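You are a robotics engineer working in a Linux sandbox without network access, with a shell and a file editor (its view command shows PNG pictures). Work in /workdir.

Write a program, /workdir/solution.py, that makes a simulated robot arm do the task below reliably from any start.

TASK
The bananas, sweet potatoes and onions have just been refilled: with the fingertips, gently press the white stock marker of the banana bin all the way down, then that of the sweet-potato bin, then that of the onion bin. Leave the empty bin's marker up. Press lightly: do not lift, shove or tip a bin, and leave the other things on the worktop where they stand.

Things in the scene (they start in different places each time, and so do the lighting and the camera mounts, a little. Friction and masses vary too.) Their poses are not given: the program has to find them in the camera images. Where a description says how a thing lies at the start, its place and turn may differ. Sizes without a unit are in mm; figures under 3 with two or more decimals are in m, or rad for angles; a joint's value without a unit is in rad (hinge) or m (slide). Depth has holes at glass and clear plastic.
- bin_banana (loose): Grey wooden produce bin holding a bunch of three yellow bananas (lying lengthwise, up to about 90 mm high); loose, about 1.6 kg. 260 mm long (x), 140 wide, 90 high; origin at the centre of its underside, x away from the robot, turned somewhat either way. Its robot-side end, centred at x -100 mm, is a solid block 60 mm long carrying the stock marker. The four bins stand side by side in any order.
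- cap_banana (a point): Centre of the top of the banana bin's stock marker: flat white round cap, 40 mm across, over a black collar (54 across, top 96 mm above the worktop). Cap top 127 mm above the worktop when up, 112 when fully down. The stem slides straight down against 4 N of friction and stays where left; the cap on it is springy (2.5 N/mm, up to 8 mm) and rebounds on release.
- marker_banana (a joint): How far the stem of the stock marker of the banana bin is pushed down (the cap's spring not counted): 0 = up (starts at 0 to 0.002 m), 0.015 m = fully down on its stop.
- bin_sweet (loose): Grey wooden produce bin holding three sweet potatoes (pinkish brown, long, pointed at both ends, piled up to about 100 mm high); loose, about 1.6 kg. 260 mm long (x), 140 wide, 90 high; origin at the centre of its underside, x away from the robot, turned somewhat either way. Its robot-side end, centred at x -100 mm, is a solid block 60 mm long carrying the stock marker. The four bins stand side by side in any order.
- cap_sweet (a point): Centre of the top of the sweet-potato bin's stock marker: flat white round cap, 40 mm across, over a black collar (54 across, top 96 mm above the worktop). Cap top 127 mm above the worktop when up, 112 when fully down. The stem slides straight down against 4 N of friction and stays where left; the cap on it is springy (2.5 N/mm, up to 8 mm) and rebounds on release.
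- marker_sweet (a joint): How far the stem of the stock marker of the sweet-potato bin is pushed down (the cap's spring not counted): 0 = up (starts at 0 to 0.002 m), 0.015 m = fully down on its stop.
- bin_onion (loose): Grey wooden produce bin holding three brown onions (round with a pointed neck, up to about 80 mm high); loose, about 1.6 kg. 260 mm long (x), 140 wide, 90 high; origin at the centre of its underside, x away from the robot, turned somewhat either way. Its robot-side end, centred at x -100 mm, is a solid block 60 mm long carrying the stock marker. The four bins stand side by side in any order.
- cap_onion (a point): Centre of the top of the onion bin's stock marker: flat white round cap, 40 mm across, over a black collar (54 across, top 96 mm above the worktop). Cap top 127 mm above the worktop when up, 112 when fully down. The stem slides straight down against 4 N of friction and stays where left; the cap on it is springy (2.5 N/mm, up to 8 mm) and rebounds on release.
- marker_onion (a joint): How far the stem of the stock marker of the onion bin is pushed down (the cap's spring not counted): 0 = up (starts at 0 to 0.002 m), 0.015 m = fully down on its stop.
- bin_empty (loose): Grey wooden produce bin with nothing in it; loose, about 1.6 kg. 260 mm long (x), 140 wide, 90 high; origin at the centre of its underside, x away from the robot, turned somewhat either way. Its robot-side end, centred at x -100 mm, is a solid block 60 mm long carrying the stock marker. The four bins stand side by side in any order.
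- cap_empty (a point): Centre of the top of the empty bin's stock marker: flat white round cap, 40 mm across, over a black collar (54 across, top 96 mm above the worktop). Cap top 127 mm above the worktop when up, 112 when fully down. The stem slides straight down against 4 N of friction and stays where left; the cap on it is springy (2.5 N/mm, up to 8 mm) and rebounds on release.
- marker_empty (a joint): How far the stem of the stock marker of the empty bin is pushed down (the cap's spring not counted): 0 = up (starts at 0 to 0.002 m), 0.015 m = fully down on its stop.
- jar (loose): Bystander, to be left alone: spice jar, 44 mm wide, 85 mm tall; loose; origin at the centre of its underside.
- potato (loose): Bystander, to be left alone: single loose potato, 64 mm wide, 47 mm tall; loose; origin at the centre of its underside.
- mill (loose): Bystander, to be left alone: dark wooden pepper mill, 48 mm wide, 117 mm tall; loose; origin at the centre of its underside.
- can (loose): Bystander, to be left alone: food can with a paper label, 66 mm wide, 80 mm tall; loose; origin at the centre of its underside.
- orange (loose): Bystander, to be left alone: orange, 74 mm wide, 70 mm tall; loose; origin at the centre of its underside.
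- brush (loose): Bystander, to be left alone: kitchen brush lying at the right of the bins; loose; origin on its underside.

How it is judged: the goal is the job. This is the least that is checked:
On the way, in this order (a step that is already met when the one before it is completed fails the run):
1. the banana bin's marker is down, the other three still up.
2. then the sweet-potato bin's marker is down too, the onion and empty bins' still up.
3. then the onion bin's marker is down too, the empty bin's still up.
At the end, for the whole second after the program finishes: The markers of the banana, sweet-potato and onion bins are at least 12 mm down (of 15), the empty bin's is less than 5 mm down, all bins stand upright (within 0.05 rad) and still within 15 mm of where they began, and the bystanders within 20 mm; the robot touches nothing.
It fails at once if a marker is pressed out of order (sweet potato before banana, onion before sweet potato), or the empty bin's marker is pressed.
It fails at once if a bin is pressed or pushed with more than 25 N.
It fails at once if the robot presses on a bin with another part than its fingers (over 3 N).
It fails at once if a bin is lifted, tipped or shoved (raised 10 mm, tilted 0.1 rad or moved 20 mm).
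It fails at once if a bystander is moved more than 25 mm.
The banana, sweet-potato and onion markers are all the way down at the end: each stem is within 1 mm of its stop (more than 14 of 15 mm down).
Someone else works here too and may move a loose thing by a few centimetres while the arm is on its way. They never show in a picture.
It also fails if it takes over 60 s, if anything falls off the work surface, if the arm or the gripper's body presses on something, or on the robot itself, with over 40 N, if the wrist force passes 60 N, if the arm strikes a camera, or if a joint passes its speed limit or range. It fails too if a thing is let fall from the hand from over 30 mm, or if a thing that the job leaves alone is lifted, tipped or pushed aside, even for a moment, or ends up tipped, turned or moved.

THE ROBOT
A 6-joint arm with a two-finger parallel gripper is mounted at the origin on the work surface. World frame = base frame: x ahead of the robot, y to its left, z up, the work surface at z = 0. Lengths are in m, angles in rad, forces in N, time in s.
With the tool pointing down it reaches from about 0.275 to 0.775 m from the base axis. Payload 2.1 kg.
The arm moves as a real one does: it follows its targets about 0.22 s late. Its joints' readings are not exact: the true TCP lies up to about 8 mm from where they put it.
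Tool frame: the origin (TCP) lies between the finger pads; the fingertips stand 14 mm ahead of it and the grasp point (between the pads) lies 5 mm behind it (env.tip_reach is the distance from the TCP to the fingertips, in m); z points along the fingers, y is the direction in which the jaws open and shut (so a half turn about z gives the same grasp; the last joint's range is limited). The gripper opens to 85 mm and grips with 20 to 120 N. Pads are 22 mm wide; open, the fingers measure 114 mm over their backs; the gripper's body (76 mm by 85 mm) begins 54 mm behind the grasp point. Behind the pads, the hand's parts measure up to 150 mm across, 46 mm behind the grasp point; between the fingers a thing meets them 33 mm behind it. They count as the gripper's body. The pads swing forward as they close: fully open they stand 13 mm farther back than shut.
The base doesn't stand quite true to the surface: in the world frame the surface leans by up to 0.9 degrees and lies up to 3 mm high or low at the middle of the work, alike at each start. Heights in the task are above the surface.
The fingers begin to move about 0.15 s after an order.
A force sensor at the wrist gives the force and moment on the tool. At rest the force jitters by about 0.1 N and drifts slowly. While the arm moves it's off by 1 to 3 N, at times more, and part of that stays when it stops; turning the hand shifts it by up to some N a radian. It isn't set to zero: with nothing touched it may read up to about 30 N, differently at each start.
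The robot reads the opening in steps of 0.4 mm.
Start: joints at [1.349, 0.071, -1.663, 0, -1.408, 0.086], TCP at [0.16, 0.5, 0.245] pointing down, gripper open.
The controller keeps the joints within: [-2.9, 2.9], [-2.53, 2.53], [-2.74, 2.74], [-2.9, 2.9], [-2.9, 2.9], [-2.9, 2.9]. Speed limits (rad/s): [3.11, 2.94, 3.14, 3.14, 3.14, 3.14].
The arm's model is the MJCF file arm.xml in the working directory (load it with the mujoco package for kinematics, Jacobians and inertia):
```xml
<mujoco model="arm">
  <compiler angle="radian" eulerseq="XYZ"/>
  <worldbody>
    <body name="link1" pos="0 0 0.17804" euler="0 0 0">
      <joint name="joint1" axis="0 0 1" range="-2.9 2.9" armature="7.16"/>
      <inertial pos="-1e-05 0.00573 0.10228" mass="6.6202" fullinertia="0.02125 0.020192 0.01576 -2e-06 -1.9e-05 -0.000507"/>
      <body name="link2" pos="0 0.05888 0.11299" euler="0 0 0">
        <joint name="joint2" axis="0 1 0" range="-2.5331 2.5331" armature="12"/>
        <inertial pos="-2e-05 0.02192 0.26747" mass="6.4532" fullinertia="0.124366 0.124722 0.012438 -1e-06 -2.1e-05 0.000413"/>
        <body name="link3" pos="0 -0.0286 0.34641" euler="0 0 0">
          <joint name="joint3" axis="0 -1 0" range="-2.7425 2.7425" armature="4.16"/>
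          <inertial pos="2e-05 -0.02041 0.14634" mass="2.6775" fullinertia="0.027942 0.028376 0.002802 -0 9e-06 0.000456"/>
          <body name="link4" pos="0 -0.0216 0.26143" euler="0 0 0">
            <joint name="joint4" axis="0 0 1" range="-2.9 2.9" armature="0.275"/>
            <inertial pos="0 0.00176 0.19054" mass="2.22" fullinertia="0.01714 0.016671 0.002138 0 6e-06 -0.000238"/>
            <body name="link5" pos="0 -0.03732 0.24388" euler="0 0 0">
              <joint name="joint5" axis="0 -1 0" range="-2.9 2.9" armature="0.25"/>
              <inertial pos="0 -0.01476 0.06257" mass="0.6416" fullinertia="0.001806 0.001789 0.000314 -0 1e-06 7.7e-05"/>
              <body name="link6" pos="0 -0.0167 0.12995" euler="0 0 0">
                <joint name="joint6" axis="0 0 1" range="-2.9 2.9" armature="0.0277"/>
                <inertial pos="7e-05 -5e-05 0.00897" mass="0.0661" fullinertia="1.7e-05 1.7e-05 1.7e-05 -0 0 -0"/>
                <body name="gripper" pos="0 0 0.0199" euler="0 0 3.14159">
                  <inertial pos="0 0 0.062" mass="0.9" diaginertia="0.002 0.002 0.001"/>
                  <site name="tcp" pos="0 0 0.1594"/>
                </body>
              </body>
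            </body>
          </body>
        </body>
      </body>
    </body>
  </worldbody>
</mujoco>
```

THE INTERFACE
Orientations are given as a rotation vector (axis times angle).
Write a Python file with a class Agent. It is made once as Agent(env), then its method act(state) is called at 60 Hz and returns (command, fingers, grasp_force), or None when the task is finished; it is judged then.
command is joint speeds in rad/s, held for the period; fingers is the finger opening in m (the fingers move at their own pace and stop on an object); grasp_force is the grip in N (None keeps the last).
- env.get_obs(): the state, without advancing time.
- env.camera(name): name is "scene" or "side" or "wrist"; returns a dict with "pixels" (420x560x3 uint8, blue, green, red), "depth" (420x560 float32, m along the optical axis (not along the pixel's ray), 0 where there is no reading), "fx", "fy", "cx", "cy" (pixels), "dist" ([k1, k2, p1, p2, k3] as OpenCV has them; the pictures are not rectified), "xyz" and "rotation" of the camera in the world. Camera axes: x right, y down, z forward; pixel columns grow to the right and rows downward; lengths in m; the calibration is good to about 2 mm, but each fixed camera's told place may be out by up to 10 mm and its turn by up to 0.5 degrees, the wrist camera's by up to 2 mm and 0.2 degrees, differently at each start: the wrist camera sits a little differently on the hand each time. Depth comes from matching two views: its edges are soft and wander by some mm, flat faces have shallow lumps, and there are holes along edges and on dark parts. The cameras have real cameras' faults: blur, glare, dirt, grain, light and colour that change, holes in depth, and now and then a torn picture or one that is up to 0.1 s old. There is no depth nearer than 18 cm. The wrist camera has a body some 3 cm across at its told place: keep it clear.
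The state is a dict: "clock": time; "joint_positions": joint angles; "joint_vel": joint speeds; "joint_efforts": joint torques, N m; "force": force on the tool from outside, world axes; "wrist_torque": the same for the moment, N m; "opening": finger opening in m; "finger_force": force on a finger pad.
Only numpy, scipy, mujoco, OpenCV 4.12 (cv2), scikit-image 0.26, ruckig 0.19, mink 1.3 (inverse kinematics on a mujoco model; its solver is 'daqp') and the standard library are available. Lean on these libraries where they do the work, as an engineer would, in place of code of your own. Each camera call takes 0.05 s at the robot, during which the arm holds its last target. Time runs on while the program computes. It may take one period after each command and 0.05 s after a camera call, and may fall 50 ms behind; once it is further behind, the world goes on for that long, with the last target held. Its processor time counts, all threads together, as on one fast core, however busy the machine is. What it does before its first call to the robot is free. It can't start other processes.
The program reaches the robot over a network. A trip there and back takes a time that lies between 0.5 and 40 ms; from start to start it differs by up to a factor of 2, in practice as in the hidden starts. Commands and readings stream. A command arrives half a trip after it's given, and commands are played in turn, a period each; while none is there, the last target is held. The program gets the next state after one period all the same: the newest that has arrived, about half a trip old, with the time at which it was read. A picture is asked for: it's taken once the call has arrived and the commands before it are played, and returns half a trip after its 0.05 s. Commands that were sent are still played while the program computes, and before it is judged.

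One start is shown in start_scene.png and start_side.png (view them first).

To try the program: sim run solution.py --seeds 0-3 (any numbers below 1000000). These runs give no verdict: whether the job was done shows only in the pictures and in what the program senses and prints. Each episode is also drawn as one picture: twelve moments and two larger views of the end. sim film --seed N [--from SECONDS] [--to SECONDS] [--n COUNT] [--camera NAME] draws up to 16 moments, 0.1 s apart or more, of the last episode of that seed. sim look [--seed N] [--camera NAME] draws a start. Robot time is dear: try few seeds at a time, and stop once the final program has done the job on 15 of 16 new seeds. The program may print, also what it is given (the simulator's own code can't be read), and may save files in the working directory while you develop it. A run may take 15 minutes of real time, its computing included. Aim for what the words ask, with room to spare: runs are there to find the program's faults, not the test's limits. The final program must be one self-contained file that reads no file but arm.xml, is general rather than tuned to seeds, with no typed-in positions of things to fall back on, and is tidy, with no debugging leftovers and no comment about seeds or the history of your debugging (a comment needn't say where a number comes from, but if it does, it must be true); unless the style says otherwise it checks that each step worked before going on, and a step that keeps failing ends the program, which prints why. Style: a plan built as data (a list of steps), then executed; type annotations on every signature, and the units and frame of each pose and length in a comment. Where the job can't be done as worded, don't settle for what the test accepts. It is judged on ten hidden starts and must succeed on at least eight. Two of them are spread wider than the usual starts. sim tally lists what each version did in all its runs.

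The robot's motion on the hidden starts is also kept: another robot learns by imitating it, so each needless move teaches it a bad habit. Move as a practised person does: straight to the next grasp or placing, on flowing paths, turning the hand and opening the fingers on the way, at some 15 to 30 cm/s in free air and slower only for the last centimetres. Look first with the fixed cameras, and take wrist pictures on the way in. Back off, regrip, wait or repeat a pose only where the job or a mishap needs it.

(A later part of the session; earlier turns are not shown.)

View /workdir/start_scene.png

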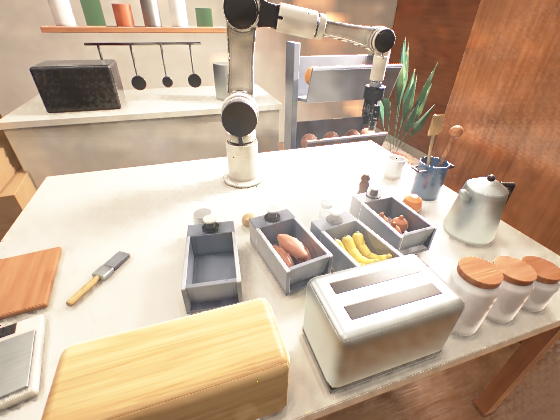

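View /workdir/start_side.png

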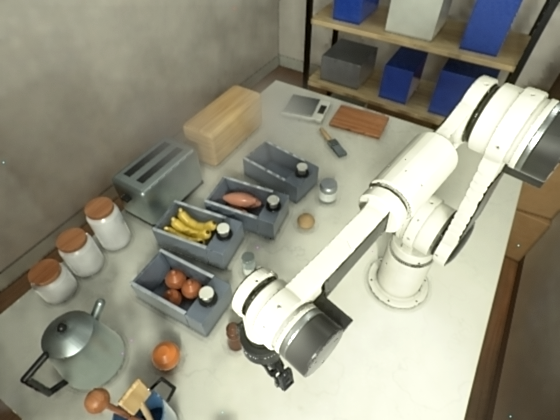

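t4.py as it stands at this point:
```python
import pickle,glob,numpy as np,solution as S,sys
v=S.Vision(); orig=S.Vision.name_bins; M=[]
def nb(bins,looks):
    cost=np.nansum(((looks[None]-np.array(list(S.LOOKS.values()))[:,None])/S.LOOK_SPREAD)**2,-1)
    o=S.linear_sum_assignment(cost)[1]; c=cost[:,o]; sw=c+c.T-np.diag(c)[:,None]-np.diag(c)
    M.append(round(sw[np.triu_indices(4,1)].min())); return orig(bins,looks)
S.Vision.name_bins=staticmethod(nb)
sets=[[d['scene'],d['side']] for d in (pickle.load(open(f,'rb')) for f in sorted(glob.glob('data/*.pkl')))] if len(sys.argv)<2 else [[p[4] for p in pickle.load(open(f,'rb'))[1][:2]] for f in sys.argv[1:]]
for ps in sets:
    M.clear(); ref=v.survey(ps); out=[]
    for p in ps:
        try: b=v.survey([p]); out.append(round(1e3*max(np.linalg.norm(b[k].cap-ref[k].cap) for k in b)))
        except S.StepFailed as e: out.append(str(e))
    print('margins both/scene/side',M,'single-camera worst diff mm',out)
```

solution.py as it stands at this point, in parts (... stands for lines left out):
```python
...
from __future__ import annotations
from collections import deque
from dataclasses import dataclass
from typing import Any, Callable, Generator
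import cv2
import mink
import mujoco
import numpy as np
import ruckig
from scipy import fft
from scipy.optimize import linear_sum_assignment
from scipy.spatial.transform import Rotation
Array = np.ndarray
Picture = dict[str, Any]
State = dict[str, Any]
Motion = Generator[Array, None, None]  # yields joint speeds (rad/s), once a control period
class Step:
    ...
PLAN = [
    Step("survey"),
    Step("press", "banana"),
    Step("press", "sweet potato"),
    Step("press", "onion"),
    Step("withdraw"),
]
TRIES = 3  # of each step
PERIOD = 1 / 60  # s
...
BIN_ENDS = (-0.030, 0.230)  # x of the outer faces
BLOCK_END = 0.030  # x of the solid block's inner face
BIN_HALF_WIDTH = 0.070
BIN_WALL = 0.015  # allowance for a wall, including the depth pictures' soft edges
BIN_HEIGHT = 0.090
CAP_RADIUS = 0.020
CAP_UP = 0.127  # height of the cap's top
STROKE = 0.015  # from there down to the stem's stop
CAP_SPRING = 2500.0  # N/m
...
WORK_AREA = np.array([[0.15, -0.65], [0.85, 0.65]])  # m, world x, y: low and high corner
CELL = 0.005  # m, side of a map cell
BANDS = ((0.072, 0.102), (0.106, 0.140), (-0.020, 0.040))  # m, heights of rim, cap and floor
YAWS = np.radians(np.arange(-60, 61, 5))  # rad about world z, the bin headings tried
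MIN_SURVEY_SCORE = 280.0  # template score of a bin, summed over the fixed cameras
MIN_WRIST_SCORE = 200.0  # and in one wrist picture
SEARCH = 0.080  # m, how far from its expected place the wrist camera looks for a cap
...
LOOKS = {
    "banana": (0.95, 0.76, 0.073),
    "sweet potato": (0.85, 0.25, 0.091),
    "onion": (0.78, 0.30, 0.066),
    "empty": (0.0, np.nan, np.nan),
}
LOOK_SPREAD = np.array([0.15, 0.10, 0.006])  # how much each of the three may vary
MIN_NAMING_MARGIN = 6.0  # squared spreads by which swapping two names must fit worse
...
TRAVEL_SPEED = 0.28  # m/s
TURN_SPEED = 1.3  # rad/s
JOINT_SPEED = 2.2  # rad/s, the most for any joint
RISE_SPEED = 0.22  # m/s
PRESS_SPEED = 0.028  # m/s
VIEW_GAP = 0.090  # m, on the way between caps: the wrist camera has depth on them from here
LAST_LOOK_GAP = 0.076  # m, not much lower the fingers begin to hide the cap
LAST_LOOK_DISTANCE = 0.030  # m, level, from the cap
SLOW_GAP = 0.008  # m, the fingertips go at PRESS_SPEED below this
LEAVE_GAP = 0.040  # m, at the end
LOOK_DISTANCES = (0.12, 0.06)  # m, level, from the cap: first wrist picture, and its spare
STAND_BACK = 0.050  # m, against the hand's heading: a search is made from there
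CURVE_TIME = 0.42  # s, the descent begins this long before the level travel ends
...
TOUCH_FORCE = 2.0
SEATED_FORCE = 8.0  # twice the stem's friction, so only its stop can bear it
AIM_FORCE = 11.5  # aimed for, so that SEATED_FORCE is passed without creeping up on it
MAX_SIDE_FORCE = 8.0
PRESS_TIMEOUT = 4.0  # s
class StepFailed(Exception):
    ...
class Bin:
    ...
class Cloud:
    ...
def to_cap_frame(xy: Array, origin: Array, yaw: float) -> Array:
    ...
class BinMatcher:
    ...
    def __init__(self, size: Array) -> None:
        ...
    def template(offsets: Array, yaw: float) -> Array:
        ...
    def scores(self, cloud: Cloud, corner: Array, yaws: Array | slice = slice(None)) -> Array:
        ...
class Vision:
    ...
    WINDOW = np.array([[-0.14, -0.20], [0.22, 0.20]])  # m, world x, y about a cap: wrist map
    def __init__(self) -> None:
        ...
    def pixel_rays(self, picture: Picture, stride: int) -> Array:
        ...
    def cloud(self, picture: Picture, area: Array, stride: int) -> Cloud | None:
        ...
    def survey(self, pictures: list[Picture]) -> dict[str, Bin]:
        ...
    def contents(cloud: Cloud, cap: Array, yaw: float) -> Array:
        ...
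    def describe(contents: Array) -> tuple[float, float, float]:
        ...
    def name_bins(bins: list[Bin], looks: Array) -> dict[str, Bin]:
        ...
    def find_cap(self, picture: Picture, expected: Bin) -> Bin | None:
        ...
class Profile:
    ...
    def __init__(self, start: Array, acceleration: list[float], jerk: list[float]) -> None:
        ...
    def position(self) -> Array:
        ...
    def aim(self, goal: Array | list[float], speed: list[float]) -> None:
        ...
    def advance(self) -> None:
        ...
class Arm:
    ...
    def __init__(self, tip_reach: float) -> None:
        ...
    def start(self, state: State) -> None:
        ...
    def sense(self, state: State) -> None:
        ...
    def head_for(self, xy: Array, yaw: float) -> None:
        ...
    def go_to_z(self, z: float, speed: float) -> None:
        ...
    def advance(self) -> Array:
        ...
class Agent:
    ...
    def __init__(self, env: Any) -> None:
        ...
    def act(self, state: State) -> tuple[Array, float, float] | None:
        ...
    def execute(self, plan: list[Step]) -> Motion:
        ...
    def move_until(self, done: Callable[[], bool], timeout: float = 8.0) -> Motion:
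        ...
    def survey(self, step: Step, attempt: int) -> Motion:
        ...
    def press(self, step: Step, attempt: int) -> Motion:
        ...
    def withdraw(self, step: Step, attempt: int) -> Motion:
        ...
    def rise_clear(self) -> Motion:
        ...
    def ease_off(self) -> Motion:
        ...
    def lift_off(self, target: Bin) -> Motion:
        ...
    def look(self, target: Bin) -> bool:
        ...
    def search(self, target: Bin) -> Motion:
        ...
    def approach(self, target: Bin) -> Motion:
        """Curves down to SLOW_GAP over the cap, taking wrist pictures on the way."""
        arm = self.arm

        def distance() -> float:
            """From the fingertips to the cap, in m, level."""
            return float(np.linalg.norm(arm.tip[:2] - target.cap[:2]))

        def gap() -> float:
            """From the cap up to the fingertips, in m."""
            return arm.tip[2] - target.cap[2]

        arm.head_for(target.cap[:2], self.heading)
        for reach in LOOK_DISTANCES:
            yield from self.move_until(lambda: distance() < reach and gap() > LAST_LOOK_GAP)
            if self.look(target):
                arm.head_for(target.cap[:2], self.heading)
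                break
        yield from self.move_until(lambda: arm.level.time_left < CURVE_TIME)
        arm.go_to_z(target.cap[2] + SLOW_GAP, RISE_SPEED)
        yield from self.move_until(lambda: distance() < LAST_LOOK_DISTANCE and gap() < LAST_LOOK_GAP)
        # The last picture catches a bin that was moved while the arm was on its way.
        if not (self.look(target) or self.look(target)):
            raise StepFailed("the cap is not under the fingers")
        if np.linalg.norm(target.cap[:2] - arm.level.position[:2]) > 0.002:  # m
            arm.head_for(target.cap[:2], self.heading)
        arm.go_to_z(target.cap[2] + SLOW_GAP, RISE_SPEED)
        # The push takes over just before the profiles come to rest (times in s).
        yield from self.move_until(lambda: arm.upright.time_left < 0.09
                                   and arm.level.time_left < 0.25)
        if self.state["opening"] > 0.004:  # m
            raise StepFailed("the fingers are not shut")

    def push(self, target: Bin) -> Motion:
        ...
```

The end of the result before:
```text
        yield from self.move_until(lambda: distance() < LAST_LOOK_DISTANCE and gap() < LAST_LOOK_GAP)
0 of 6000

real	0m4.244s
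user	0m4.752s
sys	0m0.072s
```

```bash
cd /workdir; python - <<'E'
s=open('solution.py').read()
s=s.replace("distance() < LAST_LOOK_DISTANCE and gap() < LAST_LOOK_GAP)","distance() < LAST_LOOK_DISTANCE\n                                   and gap() < LAST_LOOK_GAP)")
open('solution.py','w').write(s)
E
cat > mont.py <<'E'
import pickle,sys,numpy as np,cv2
rows=[]
for f in sys.argv[1:]:
    log,pics=pickle.load(open(f,'rb')); row=[cv2.resize(pics[1][4]['pixels'][60:380,80:420],(240,210))]
    for k in ('banana','sweet potato','onion'):
        cap=log[-1]['caps'][k]
        p=[p for p in pics[2:] if np.linalg.norm(p[2][:2]-cap[:2])<.04][-1][4]['pixels'][:300,100:420].astype(float)
        row.append(cv2.resize(np.clip((p/np.percentile(p,98))**.7*255,0,255).astype(np.uint8),(224,210)))
    rows.append(np.hstack(row))
h=len(rows)//2
cv2.imwrite('m.png',np.hstack([np.vstack(rows[:h]),np.vstack(rows[h:])]))
E
cat solution.py logtail.py > dev.py && sim run dev.py --seeds 100-107 | grep -v drawn; python rep.py logs/*; python t4.py logs/*; python mont.py logs/*
```

View /workdir/m.png

```text
seed 100: ran (14.37 s, 0.1 s of it while the program computed)
  peaks (forces smoothed over 0.04 s; joint_speed as a share of its limit): {'wrist_N': 9.91, 'joint_speed': 0.21}
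  printed:
    logs/r1799217047581192832.pkl
seed 101: ran (13.56 s, 0.11 s of it while the program computed)
  peaks (forces smoothed over 0.04 s; joint_speed as a share of its limit): {'wrist_N': 9.54, 'joint_speed': 0.18}
  printed:
    logs/r1799217046836634501.pkl
seed 102: ran (14.67 s, 0.09 s of it while the program computed)
  peaks (forces smoothed over 0.04 s; joint_speed as a share of its limit): {'wrist_N': 11.15, 'joint_speed': 0.23}
  printed:
    logs/r1799217048047038820.pkl
seed 103: ran (15.69 s, 0.1 s of it while the program computed)
  peaks (forces smoothed over 0.04 s; joint_speed as a share of its limit): {'wrist_N': 10.17, 'joint_speed': 0.29}
  printed:
    logs/r1799217048833367003.pkl
seed 104: ran (15.12 s, 0.12 s of it while the program computed)
  peaks (forces smoothed over 0.04 s; joint_speed as a share of its limit): {'wrist_N': 9.96, 'joint_speed': 0.24}
  printed:
    logs/r1799217068104162237.pkl
seed 105: ran (15.35 s, 0.09 s of it while the program computed)
  peaks (forces smoothed over 0.04 s; joint_speed as a share of its limit): {'wrist_N': 9.51, 'joint_speed': 0.27}
  printed:
    logs/r1799217068435733882.pkl
seed 106: ran (15.41 s, 0.12 s of it while the program computed)
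  peaks (forces smoothed over 0.04 s; joint_speed as a share of its limit): {'wrist_N': 9.87, 'joint_speed': 0.22}
  printed:
    logs/r1799217068975628254.pkl
seed 107: ran (14.95 s, 0.11 s of it while the program computed)
  peaks (forces smoothed over 0.04 s; joint_speed as a share of its limit): {'wrist_N': 9.61, 'joint_speed': 0.25}
  printed:
    logs/r1799217069437413023.pkl
8 run
logs/r1799217046836634501.pkl T 12.3 order ['ban', 'swe', 'oni', 'emp'] minr 0.479
  banan looks: [d107 g104 [-2  0  0]] [d2 g74 [0 0 0]] surv [  3 -12  -5] | touch -1.7 plateau 3.8 low -19.1 Fz 9.6 side 3.8 off 1.3
  sweet looks: [d109 g84 [-1  0 -1]] [d5 g74 [0 0 0]] surv [  0 -13  -4] | touch -1.4 plateau 4.2 low -19.4 Fz 9.5 side 3.6 off 0.9
  onion looks: [d109 g84 [-1  1 -1]] [d3 g74 [0 0 0]] surv [ 0 -8 -4] | touch -0.7 plateau 3.5 low -19.2 Fz 9.5 side 4.0 off 0.8
logs/r1799217047581192832.pkl T 13.1 order ['ban', 'emp', 'swe', 'oni'] minr 0.431
  banan looks: [d114 g103 [-2  0  0]] [d4 g74 [0 0 0]] surv [ 4 -2 -6] | touch -1.8 plateau 4.1 low -19.2 Fz 9.6 side 3.8 off 1.2
  sweet looks: [d117 g86 [-1  2  0]] [d9 g75 [0 0 0]] surv [-2  1 -5] | touch -2.7 plateau 4.2 low -19.3 Fz 9.6 side 4.3 off 0.4
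  onion looks: [d119 g85 [0 0 0]] [d8 g75 [0 0 0]] surv [-3 -1 -4] | touch -2.0 plateau 3.7 low -19.2 Fz 9.5 side 4.2 off 0.3
logs/r1799217048047038820.pkl T 13.4 order ['emp', 'swe', 'ban', 'oni'] minr 0.391
  banan looks: [d112 g105 [-1  2  0]] [d2 g75 [0 0 0]] surv [ -7 -10   2] | touch 2.2 plateau 3.8 low -16.8 Fz 10.8 side 5.4 off 1.8
  sweet looks: [d128 g85 [ 1 -1  0]] [d13 g74 [ 0  0 -1]] surv [-3 -8  1] | touch 1.0 plateau 3.5 low -17.1 Fz 10.4 side 4.6 off 1.7
  onion looks: [d102 g93 [-1  1  0]] [d3 g74 [0 0 0]] surv [-10 -12   1] | touch 1.5 plateau 3.7 low -16.8 Fz 10.8 side 5.0 off 1.5
logs/r1799217048833367003.pkl T 14.4 order ['emp', 'oni', 'swe', 'ban'] minr 0.308
  banan looks: [d119 g102 [-1  1  0]] [d6 g75 [0 0 0]] surv [-9  0 -7] | touch -1.0 plateau 4.1 low -18.7 Fz 9.4 side 4.6 off 0.9
  sweet looks: [d118 g86 [ 1 -2  0]] [d7 g75 [0 0 0]] surv [-10   0  -6] | touch -1.2 plateau 3.4 low -18.9 Fz 9.6 side 4.5 off 0.5
  onion looks: [d121 g80 [ 6 -2  0]] [d18 g74 [ 0  0 -1]] surv [-8 -5 -5] | touch -1.2 plateau 3.7 low -19.2 Fz 9.7 side 5.7 off 0.4
logs/r1799217068104162237.pkl T 13.8 order ['swe', 'oni', 'ban', 'emp'] minr 0.373
  banan looks: [d124 g103 [0 0 0]] [d8 g74 [0 0 0]] surv [-10   4  -6] | touch -0.6 plateau 3.9 low -18.9 Fz 9.8 side 4.9 off 0.4
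  sweet looks: [d119 g83 [ 1 -1  0]] [d22 g75 [ 0  0 -1]] surv [-5 -3 -9] | touch -3.0 plateau 3.9 low -19.6 Fz 9.4 side 4.4 off 1.8
  onion looks: [d115 g85 [-1  0 -1]] [d7 g74 [0 0 0]] surv [-9 -2 -7] | touch -1.7 plateau 3.6 low -19.3 Fz 10.1 side 4.3 off 0.8
logs/r1799217068435733882.pkl T 14.1 order ['ban', 'oni', 'emp', 'swe'] minr 0.436
  banan looks: [d119 g105 [ 1  1 -1]] [d4 g73 [0 0 0]] surv [ -7 -10   5] | touch -0.5 plateau 3.7 low -17.9 Fz 9.5 side 3.4 off 1.5
  sweet looks: [d116 g97 [0 1 0]] [d4 g75 [0 0 0]] surv [-13  -2   5] | touch -1.2 plateau 3.7 low -18.0 Fz 9.7 side 4.0 off 0.8
  onion looks: [d126 g95 [1 0 0]] [d11 g74 [ 0  0 -1]] surv [-9 -7  4] | touch -2.0 plateau 3.8 low -18.6 Fz 9.3 side 3.3 off 1.2
logs/r1799217068975628254.pkl T 14.1 order ['swe', 'oni', 'ban', 'emp'] minr 0.404
  banan looks: [d121 g102 [-2  1  0]] [d7 g75 [0 0 0]] surv [-5 -2  0] | touch -2.0 plateau 4.1 low -18.8 Fz 9.5 side 4.0 off 0.4
  sweet looks: [d131 g89 [1 0 0]] [d16 g75 [ 0  0 -1]] surv [  2 -11  -3] | touch -2.0 plateau 3.4 low -19.9 Fz 9.4 side 5.2 off 1.5
  onion looks: [d112 g90 [-1  1 -1]] [d2 g74 [0 0 0]] surv [-4 -5 -1] | touch -2.5 plateau 4.0 low -18.9 Fz 9.5 side 4.1 off 1.6
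logs/r1799217069437413023.pkl T 13.7 order ['ban', 'emp', 'oni', 'swe'] minr 0.413
  banan looks: [d113 g105 [-2  1  0]] [d6 g73 [0 0 0]] surv [ 2 -7 -6] | touch -0.1 plateau 3.9 low -18.0 Fz 9.5 side 3.4 off 1.8
  sweet looks: [d118 g87 [0 1 0]] [d19 g76 [0 0 0]] surv [-3  2 -5] | touch -0.7 plateau 3.8 low -17.8 Fz 9.3 side 3.5 off 0.8
  onion looks: [d118 g85 [ 0 -2  0]] [d7 g75 [ 0  0 -1]] surv [ 1  1 -6] | touch -1.3 plateau 3.7 low -18.8 Fz 9.7 side 3.8 off 2.0
margins both/scene/side [37, 38, 36] single-camera worst diff mm [16, 6]
margins both/scene/side [37, 37, 35] single-camera worst diff mm [11, 16]
margins both/scene/side [37, 34, 42] single-camera worst diff mm [8, 15]
margins both/scene/side [39, 37, 41] single-camera worst diff mm [11, 12]
margins both/scene/side [34, 33, 37] single-camera worst diff mm [7, 14]
margins both/scene/side [38, 37, 40] single-camera worst diff mm [4, 5]
margins both/scene/side [34, 36, 32] single-camera worst diff mm [8, 5]
margins both/scene/side [40, 40, 39] single-camera worst diff mm [7, 7]
```

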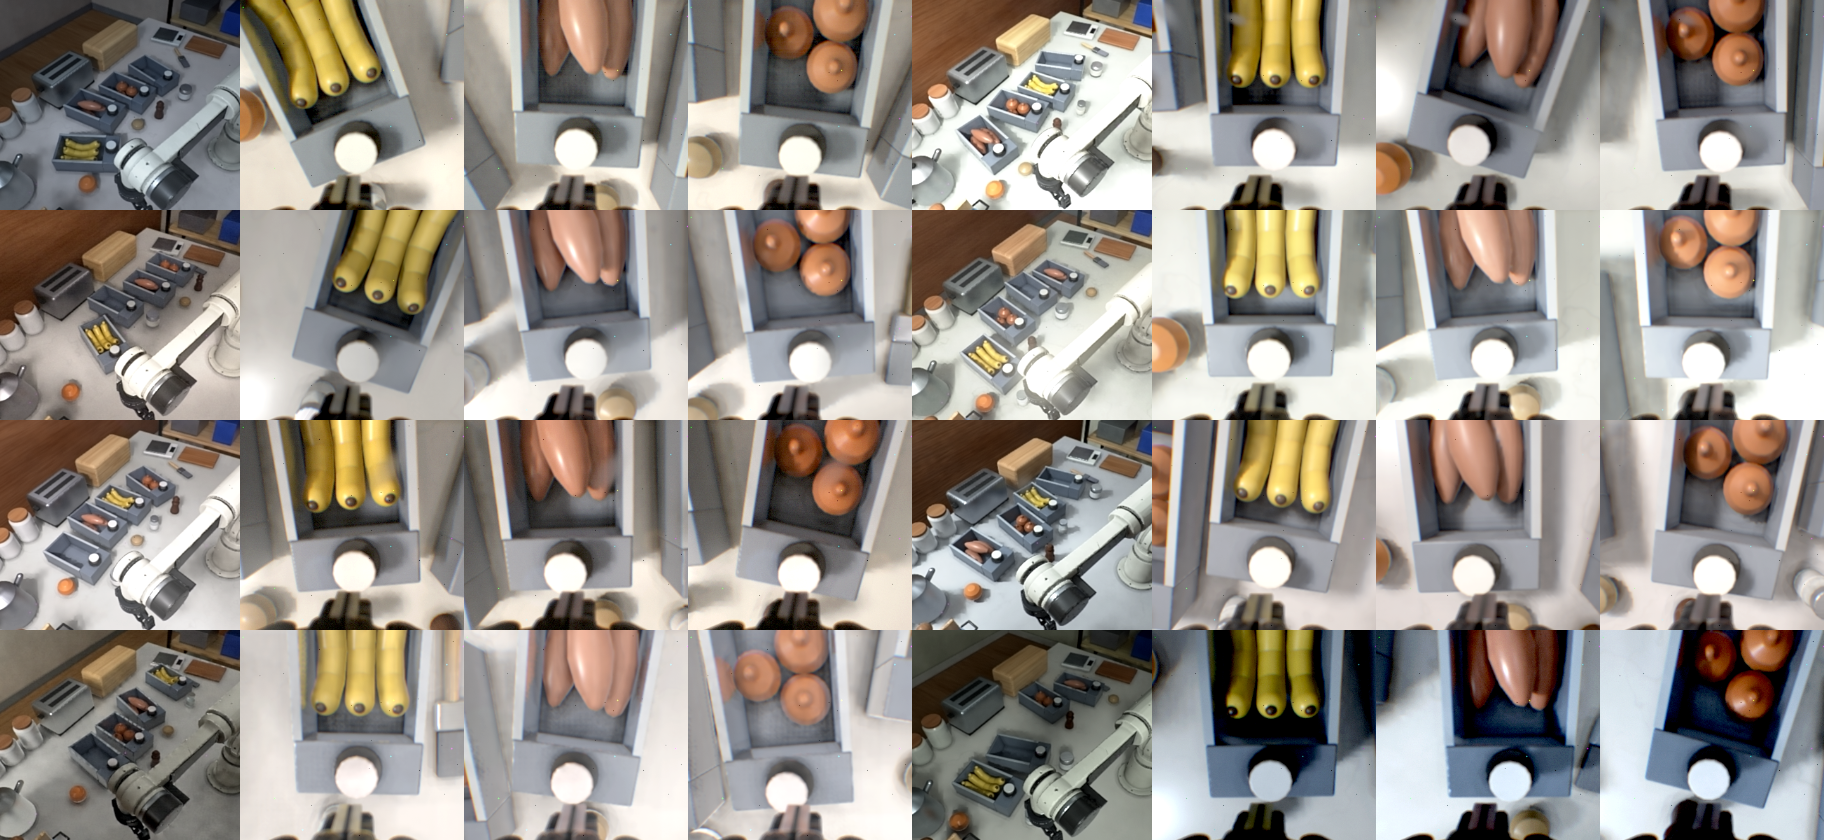

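```bash
cd /workdir; mkdir -p b1; mv logs/* b1/; sim run dev.py --seeds 108-115 | grep -v -e drawn -e printed: -e logs/; python rep.py logs/*; python t4.py logs/*; python mont.py logs/*
cat > t5.py <<'E'
import pickle,glob,numpy as np,solution as S
v=S.Vision(); out=[]
for f in sorted(glob.glob('b1/*')+glob.glob('logs/*')):
    log,pics=pickle.load(open(f,'rb')); bins=v.survey([p[4] for p in pics[:2]]); W=pics[2:]
    if len(W)!=6: print('pictures',len(W),f); continue
    for n,k in enumerate(('banana','sweet potato')):
        cap=log[-1]['caps'][k]
        for p in W[2*n+2:]:
            if np.linalg.norm(p[2][:2]-cap[:2])>.17: continue
            r=v.find_cap(p[4],S.Bin(cap.copy(),bins[k].yaw))
            if r is None: continue
            cl=v.cloud(p[4],cap[:2]+v.WINDOW,1); m=np.linalg.norm(cl.points[:,:2]-r.cap[:2],axis=1)<.012
            if m.sum()>50: out.append([np.linalg.norm(r.cap[:2]-cap[:2])*1e3,(r.cap[2]-np.median(cl.points[m,2]))*1e3])
print('pressed bins seen again: shift mm, cap depth mm'); print(np.round(out,1).T)
E
python t5.py
```

View /workdir/m.png

```text
seed 108: ran (14.39 s, 0.1 s of it while the program computed)
  peaks (forces smoothed over 0.04 s; joint_speed as a share of its limit): {'wrist_N': 10.89, 'joint_speed': 0.27}
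seed 109: ran (15.95 s, 0.11 s of it while the program computed)
  peaks (forces smoothed over 0.04 s; joint_speed as a share of its limit): {'wrist_N': 10.04, 'joint_speed': 0.27}
seed 110: ran (14.41 s, 0.11 s of it while the program computed)
  peaks (forces smoothed over 0.04 s; joint_speed as a share of its limit): {'wrist_N': 9.9, 'joint_speed': 0.21}
seed 111: ran (14.65 s, 0.1 s of it while the program computed)
  peaks (forces smoothed over 0.04 s; joint_speed as a share of its limit): {'wrist_N': 10.07, 'joint_speed': 0.21}
seed 112: ran (16.15 s, 0.1 s of it while the program computed)
  peaks (forces smoothed over 0.04 s; joint_speed as a share of its limit): {'wrist_N': 10.36, 'joint_speed': 0.27}
seed 113: ran (17.13 s, 0.1 s of it while the program computed)
  peaks (forces smoothed over 0.04 s; joint_speed as a share of its limit): {'wrist_N': 9.84, 'joint_speed': 0.28}
seed 114: ran (15.02 s, 0.11 s of it while the program computed)
  peaks (forces smoothed over 0.04 s; joint_speed as a share of its limit): {'wrist_N': 10.05, 'joint_speed': 0.27}
seed 115: ran (14.13 s, 0.12 s of it while the program computed)
  peaks (forces smoothed over 0.04 s; joint_speed as a share of its limit): {'wrist_N': 10.3, 'joint_speed': 0.23}
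8 run
logs/r1799217113509457442.pkl T 13.1 order ['emp', 'oni', 'swe', 'ban'] minr 0.339
  banan looks: [d126 g105 [-1  0  0]] [d9 g74 [0 0 0]] surv [-8  5  3] | touch 1.9 plateau 3.9 low -16.7 Fz 10.7 side 5.3 off 0.6
  sweet looks: [d121 g90 [ 1 -1  0]] [d11 g74 [0 0 0]] surv [-6 -1  3] | touch 0.9 plateau 3.6 low -16.8 Fz 10.4 side 4.1 off 1.8
  onion looks: [d119 g93 [ 1 -1  0]] [d10 g74 [ 0  0 -1]] surv [ 1 -2  3] | touch 0.8 plateau 4.2 low -16.9 Fz 10.2 side 5.0 off 1.7
logs/r1799217114032519034.pkl T 13.1 order ['oni', 'ban', 'swe', 'emp'] minr 0.437
  banan looks: [d110 g103 [-1  2  0]] [d2 g74 [0 0 0]] surv [ 3 -9 -1] | touch -2.3 plateau 4.1 low -18.8 Fz 10.0 side 3.9 off 0.4
  sweet looks: [d116 g84 [-1  1 -1]] [d2 g75 [0 0 0]] surv [-1 -3 -1] | touch -0.8 plateau 3.7 low -19.0 Fz 9.8 side 4.7 off 0.9
  onion looks: [d129 g89 [ 1 -1  0]] [d16 g75 [ 0  0 -1]] surv [ 3 -9 -2] | touch -2.1 plateau 3.5 low -19.7 Fz 9.6 side 4.0 off 1.8
logs/r1799217114327703361.pkl T 13.3 order ['swe', 'ban', 'oni', 'emp'] minr 0.424
  banan looks: [d116 g102 [-1  2  0]] [d5 g73 [0 0 0]] surv [ 0 -5 -3] | touch -1.5 plateau 4.3 low -19.5 Fz 10.0 side 4.3 off 0.4
  sweet looks: [d127 g80 [ 1 -1  0]] [d21 g75 [ 0  0 -1]] surv [  0 -10  -5] | touch -3.6 plateau 4.0 low -20.3 Fz 9.4 side 5.0 off 1.8
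  onion looks: [d114 g88 [-2  1 -1]] [d2 g74 [0 0 0]] surv [-4 -6 -4] | touch -1.2 plateau 4.3 low -19.6 Fz 10.0 side 5.3 off 0.5
logs/r1799217115238706713.pkl T 14.7 order ['oni', 'emp', 'ban', 'swe'] minr 0.334
  banan looks: [d126 g103 [0 1 0]] [d8 g74 [0 0 0]] surv [-12   6  -4] | touch -0.1 plateau 3.6 low -18.3 Fz 9.8 side 4.9 off 0.5
  sweet looks: [d129 g84 [-1  1  0]] [d19 g74 [0 0 0]] surv [-12  13  -6] | touch -1.1 plateau 3.8 low -18.4 Fz 9.9 side 4.4 off 0.9
  onion looks: [d115 g88 [0 0 0]] [d5 g76 [ 0  0 -1]] surv [-4  6 -4] | touch -0.9 plateau 4.3 low -18.8 Fz 9.8 side 5.0 off 0.9
logs/r1799217135983340606.pkl T 13.7 order ['emp', 'oni', 'ban', 'swe'] minr 0.337
  banan looks: [d125 g104 [-1  2  0]] [d10 g75 [0 0 0]] surv [-10   3   4] | touch 0.6 plateau 3.9 low -17.9 Fz 10.0 side 5.3 off 0.5
  sweet looks: [d117 g92 [0 0 0]] [d7 g75 [0 0 0]] surv [-8 -1  3] | touch -1.0 plateau 3.9 low -17.9 Fz 9.4 side 3.9 off 0.1
  onion looks: [d119 g95 [ 0 -2  0]] [d11 g75 [ 0  0 -1]] surv [-2 -3  3] | touch -1.0 plateau 3.7 low -18.6 Fz 9.7 side 5.3 off 2.0
logs/r1799217136759078585.pkl T 14.8 order ['emp', 'swe', 'ban', 'oni'] minr 0.334
  banan looks: [d110 g102 [1 2 0]] [d1 g75 [0 0 0]] surv [ -4 -11  -1] | touch -3.4 plateau 4.2 low -20.1 Fz 10.1 side 4.2 off 2.0
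  sweet looks: [d125 g84 [ 0 -1  0]] [d19 g74 [ 0  0 -1]] surv [ 0 -8 -3] | touch -4.4 plateau 4.1 low -20.8 Fz 9.7 side 3.9 off 1.3
  onion looks: [d106 g91 [0 1 0]] [d3 g75 [0 0 0]] surv [ -2 -10   0] | touch -2.7 plateau 4.4 low -19.6 Fz 9.8 side 4.9 off 1.1
logs/r1799217137584357026.pkl T 12.8 order ['oni', 'swe', 'ban', 'emp'] minr 0.388
  banan looks: [d107 g104 [-1  2  0]] [d2 g74 [0 0 0]] surv [ -1 -11  -3] | touch 1.2 plateau 4.1 low -17.1 Fz 10.2 side 4.6 off 0.5
  sweet looks: [d129 g85 [ 1 -6  0]] [d27 g76 [ 0  0 -1]] surv [ -4 -16  -5] | touch -0.7 plateau 3.9 low -17.5 Fz 9.3 side 4.9 off 0.5
  onion looks: [d136 g71 [ 2 -1  0]] [d21 g76 [ 0  0 -1]] surv [  0 -18  -6] | touch 0.2 plateau 4.7 low -17.5 Fz 10.0 side 5.7 off 0.5
logs/r1799217138611130806.pkl T 15.8 order ['swe', 'oni', 'emp', 'ban'] minr 0.324
  banan looks: [d120 g102 [0 1 0]] [d4 g75 [ 0  0 -1]] surv [-9 -2 -3] | touch -1.1 plateau 4.4 low -19.3 Fz 9.6 side 4.5 off 0.5
  sweet looks: [d122 g88 [1 0 0]] [d16 g74 [0 0 0]] surv [-7 -5 -4] | touch -2.0 plateau 4.3 low -19.5 Fz 9.7 side 3.9 off 1.6
  onion looks: [d112 g84 [-2  1  0]] [d6 g75 [0 0 0]] surv [-7 -6 -3] | touch -2.4 plateau 4.4 low -18.9 Fz 9.6 side 4.5 off 0.4
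margins both/scene/side [35, 35, 34] single-camera worst diff mm [11, 10]
margins both/scene/side [34, 29, 35] single-camera worst diff mm [25, 27]
margins both/scene/side [38, 36] single-camera worst diff mm [11, 'only 3 of the 4 bins are seen']
margins both/scene/side [35, 32, 31] single-camera worst diff mm [8, 6]
margins both/scene/side [39, 37, 37] single-camera worst diff mm [13, 6]
margins both/scene/side [38, 38, 39] single-camera worst diff mm [13, 16]
margins both/scene/side [33, 30, 36] single-camera worst diff mm [4, 6]
margins both/scene/side [39, 37, 41] single-camera worst diff mm [9, 12]
pressed bins seen again: shift mm, cap depth mm
[[ 1.2  1.4  1.5  0.8  1.   0.9  2.4  0.7  1.3  0.9  1.2  0.7  0.8  2.1
   0.4  2.   2.2  2.1  1.8  1.9  2.3  1.3  2.7  5.1  1. ]
 [15.  15.2 15.1 14.9 14.9 15.3 15.1 15.1 15.2 15.  15.2 15.  14.8 14.9
  15.2 15.2 15.  15.1 15.  15.1 15.3 14.9 15.1 15.2 15.2]]
```

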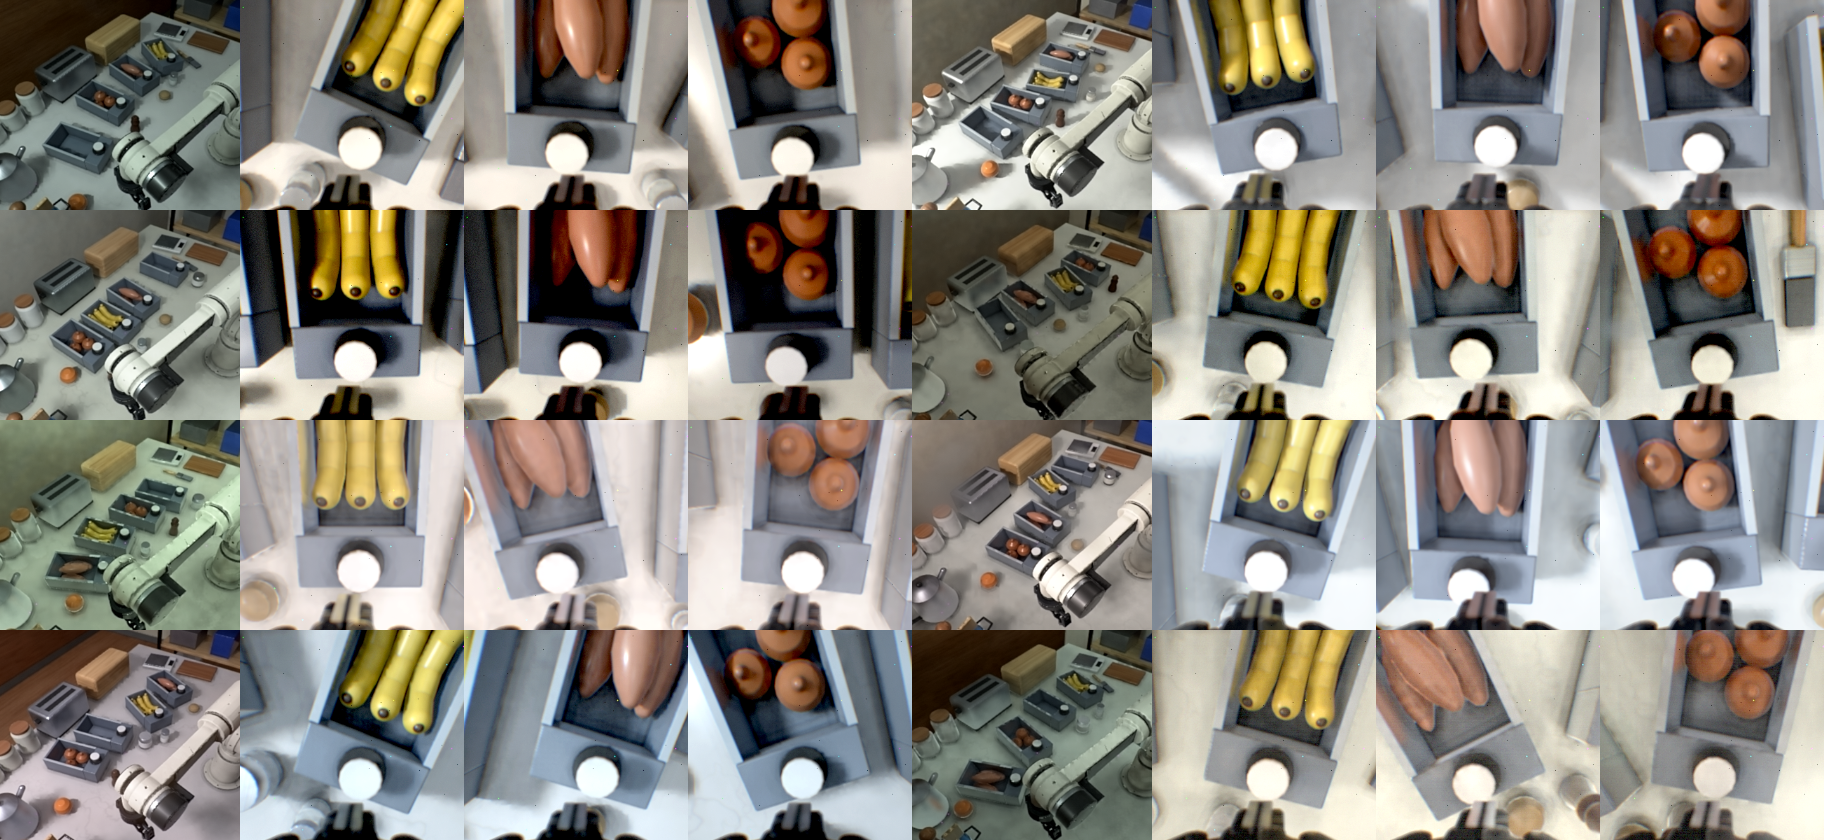

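```bash
cd /workdir; python - <<'E'
import pickle,numpy as np,solution as S
v=S.Vision(); log,pics=pickle.load(open('logs/r1799217114032519034.pkl','rb')); ps=[p[4] for p in pics[:2]]
for q in (ps,ps[:1],ps[1:]): print({k[:5]:(b.cap.round(3).tolist(),round(np.degrees(b.yaw))) for k,b in v.survey(q).items()})
print({k:c.round(3) for k,c in log[-1]['caps'].items()})
E
cmp <(head -c $(wc -c < solution.py) dev.py) solution.py && echo same; ls pics | tail -20; sim tally
```

```bash
cd /workdir; cp $(ls -t pics/*_113.png | head -1) last.png
```

View /workdir/last.png

```text
{'banan': ([0.443, 0.142, 0.128], 0), 'sweet': ([0.455, -0.04, 0.129], -10), 'onion': ([0.458, 0.322, 0.127], 0), 'empty': ([0.454, -0.374, 0.127], 0)}
{'banan': ([0.44, 0.155, 0.111], -5), 'sweet': ([0.45, -0.035, 0.112], -10), 'onion': ([0.455, 0.34, 0.111], -5), 'empty': ([0.45, -0.37, 0.113], 0)}
{'banan': ([0.445, 0.135, 0.143], 0), 'sweet': ([0.46, -0.045, 0.145], -10), 'onion': ([0.46, 0.315, 0.141], 0), 'empty': ([0.465, -0.385, 0.149], 5)}
{'banana': array([0.44 , 0.151, 0.129]), 'sweet potato': array([ 0.456, -0.037,  0.13 ]), 'onion': array([0.455, 0.331, 0.13 ]), 'empty': array([ 0.454, -0.374,  0.127])}
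same
film_14_4.png
film_14_5.png
film_15_6.png
film_16_7.png
film_24_100.png
film_24_101.png
film_24_102.png
film_24_103.png
film_24_104.png
film_24_105.png
film_24_106.png
film_24_107.png
film_32_108.png
film_32_109.png
film_32_110.png
film_32_111.png
film_32_112.png
film_32_113.png
film_32_114.png
film_32_115.png
version 1, probe.py: 8 runs, on seeds 0-7; peak wrist force 0 N, highest fall 0 mm, largest shift of a thing to be left alone 0 mm
version 2, dev.py: 2 runs, on seeds 0-1; peak wrist force 10 N, highest fall 0 mm, largest shift of a thing to be left alone 0 mm
version 3, dev.py: 4 runs, on seeds 2-5; peak wrist force 11 N, highest fall 0 mm, largest shift of a thing to be left alone 0 mm
version 4, dev.py: 1 runs, on seeds 6; peak wrist force 10 N, highest fall 0 mm, largest shift of a thing to be left alone 1 mm
version 5, dev.py: 1 runs, on seeds 7; peak wrist force 10 N, highest fall 0 mm, largest shift of a thing to be left alone 0 mm
version 6, dev.py: 16 runs, on seeds 100-115; peak wrist force 11 N, highest fall 0 mm, largest shift of a thing to be left alone 0 mm
The program as it stands hasn't run.
```

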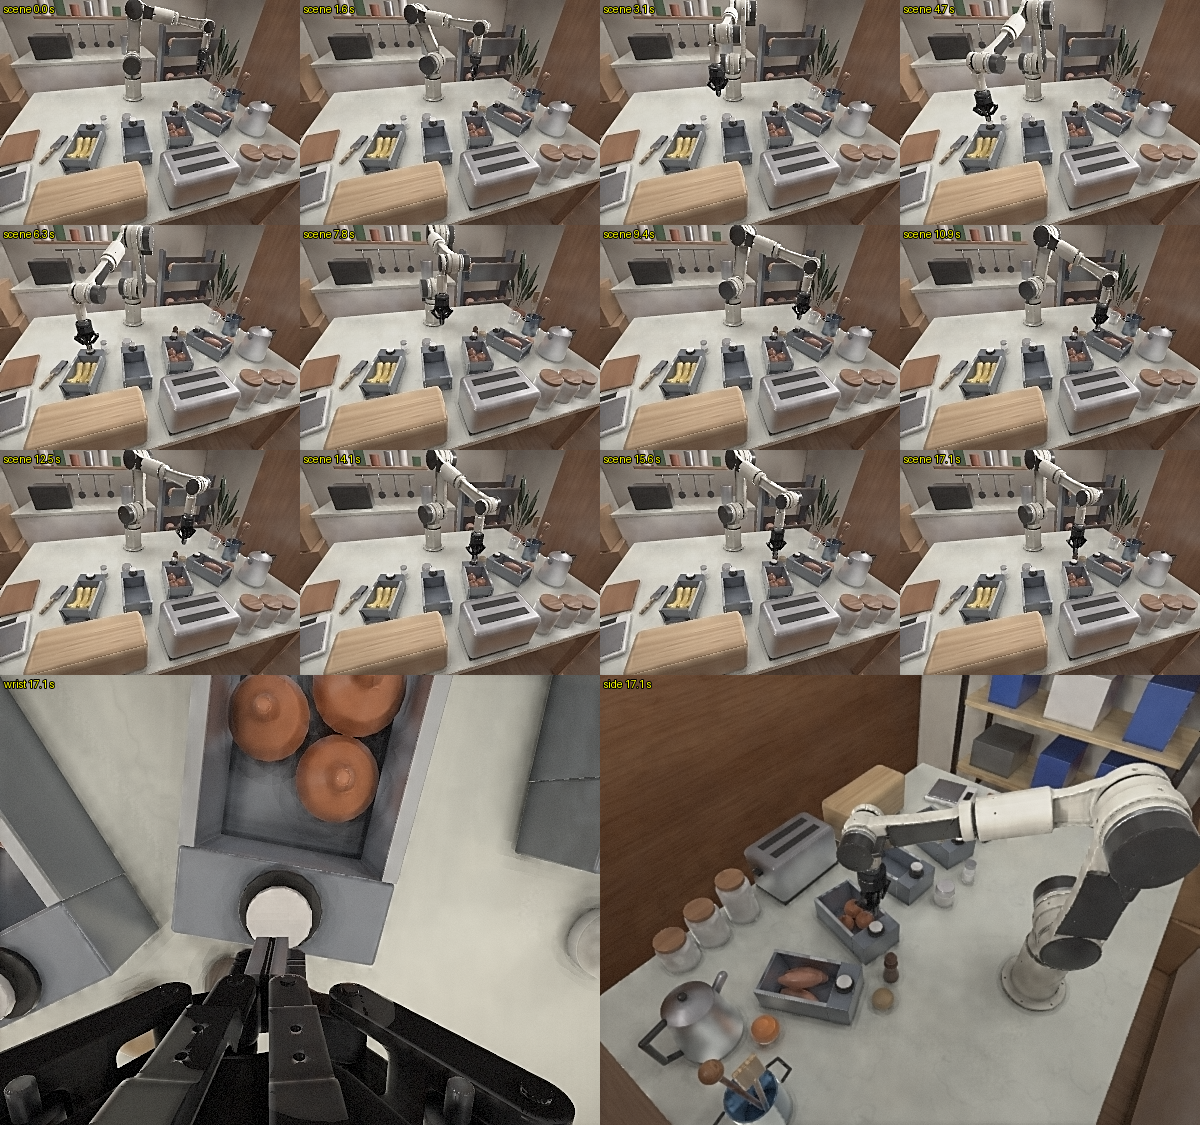

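```bash
cd /workdir; sim run solution.py --seeds 116; cp $(ls -t pics/*_116.png | head -1) last.png; sim tally | tail -2; mkdir -p devtools; mv an*.py edit.py fuzz.py inj*.py logtail.py mont.py per.py probe.py rep.py t?.py v2.py viz.py dev.py b1 logs old data m.png w.png plot.png top.png *_all.png devtools/; ls
```

View /workdir/last.png

```text
seed 116: ran (13.47 s, 0.08 s of it while the program computed)
  peaks (forces smoothed over 0.04 s; joint_speed as a share of its limit): {'wrist_N': 10.06, 'joint_speed': 0.2}
seed 116 drawn, picture: /workdir/pics/film_33_116.png
1 run
version 6, dev.py: 16 runs, on seeds 100-115; peak wrist force 11 N, highest fall 0 mm, largest shift of a thing to be left alone 0 mm
version 7, solution.py as it stands: 1 runs, on seeds 116; peak wrist force 10 N, highest fall 0 mm, largest shift of a thing to be left alone 0 mm
arm.xml
devtools
last.png
pics
solution.py
start_scene.png
start_side.png
```

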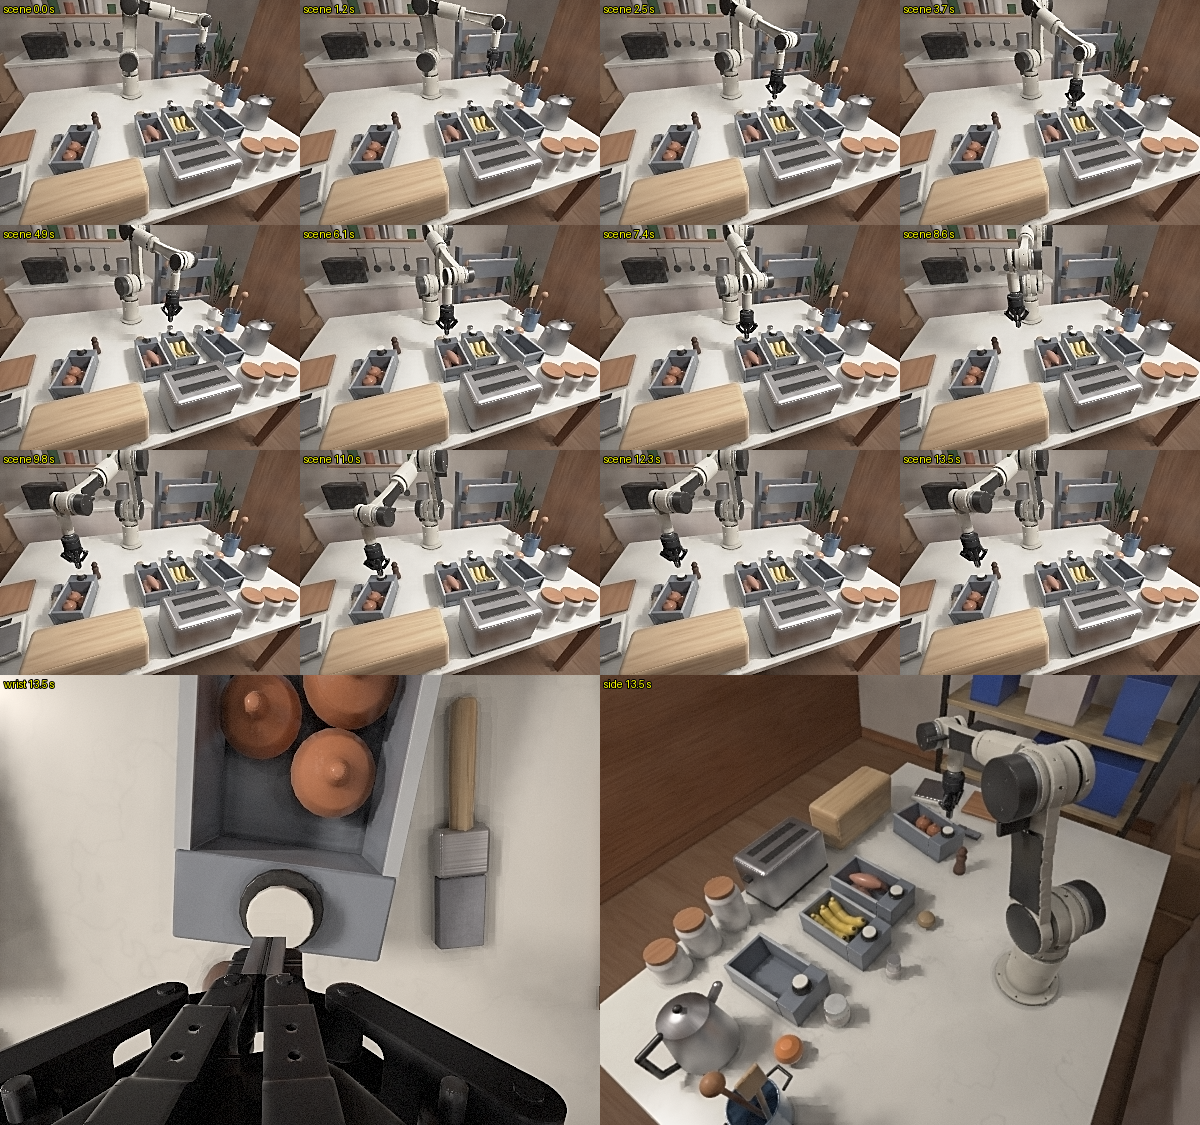

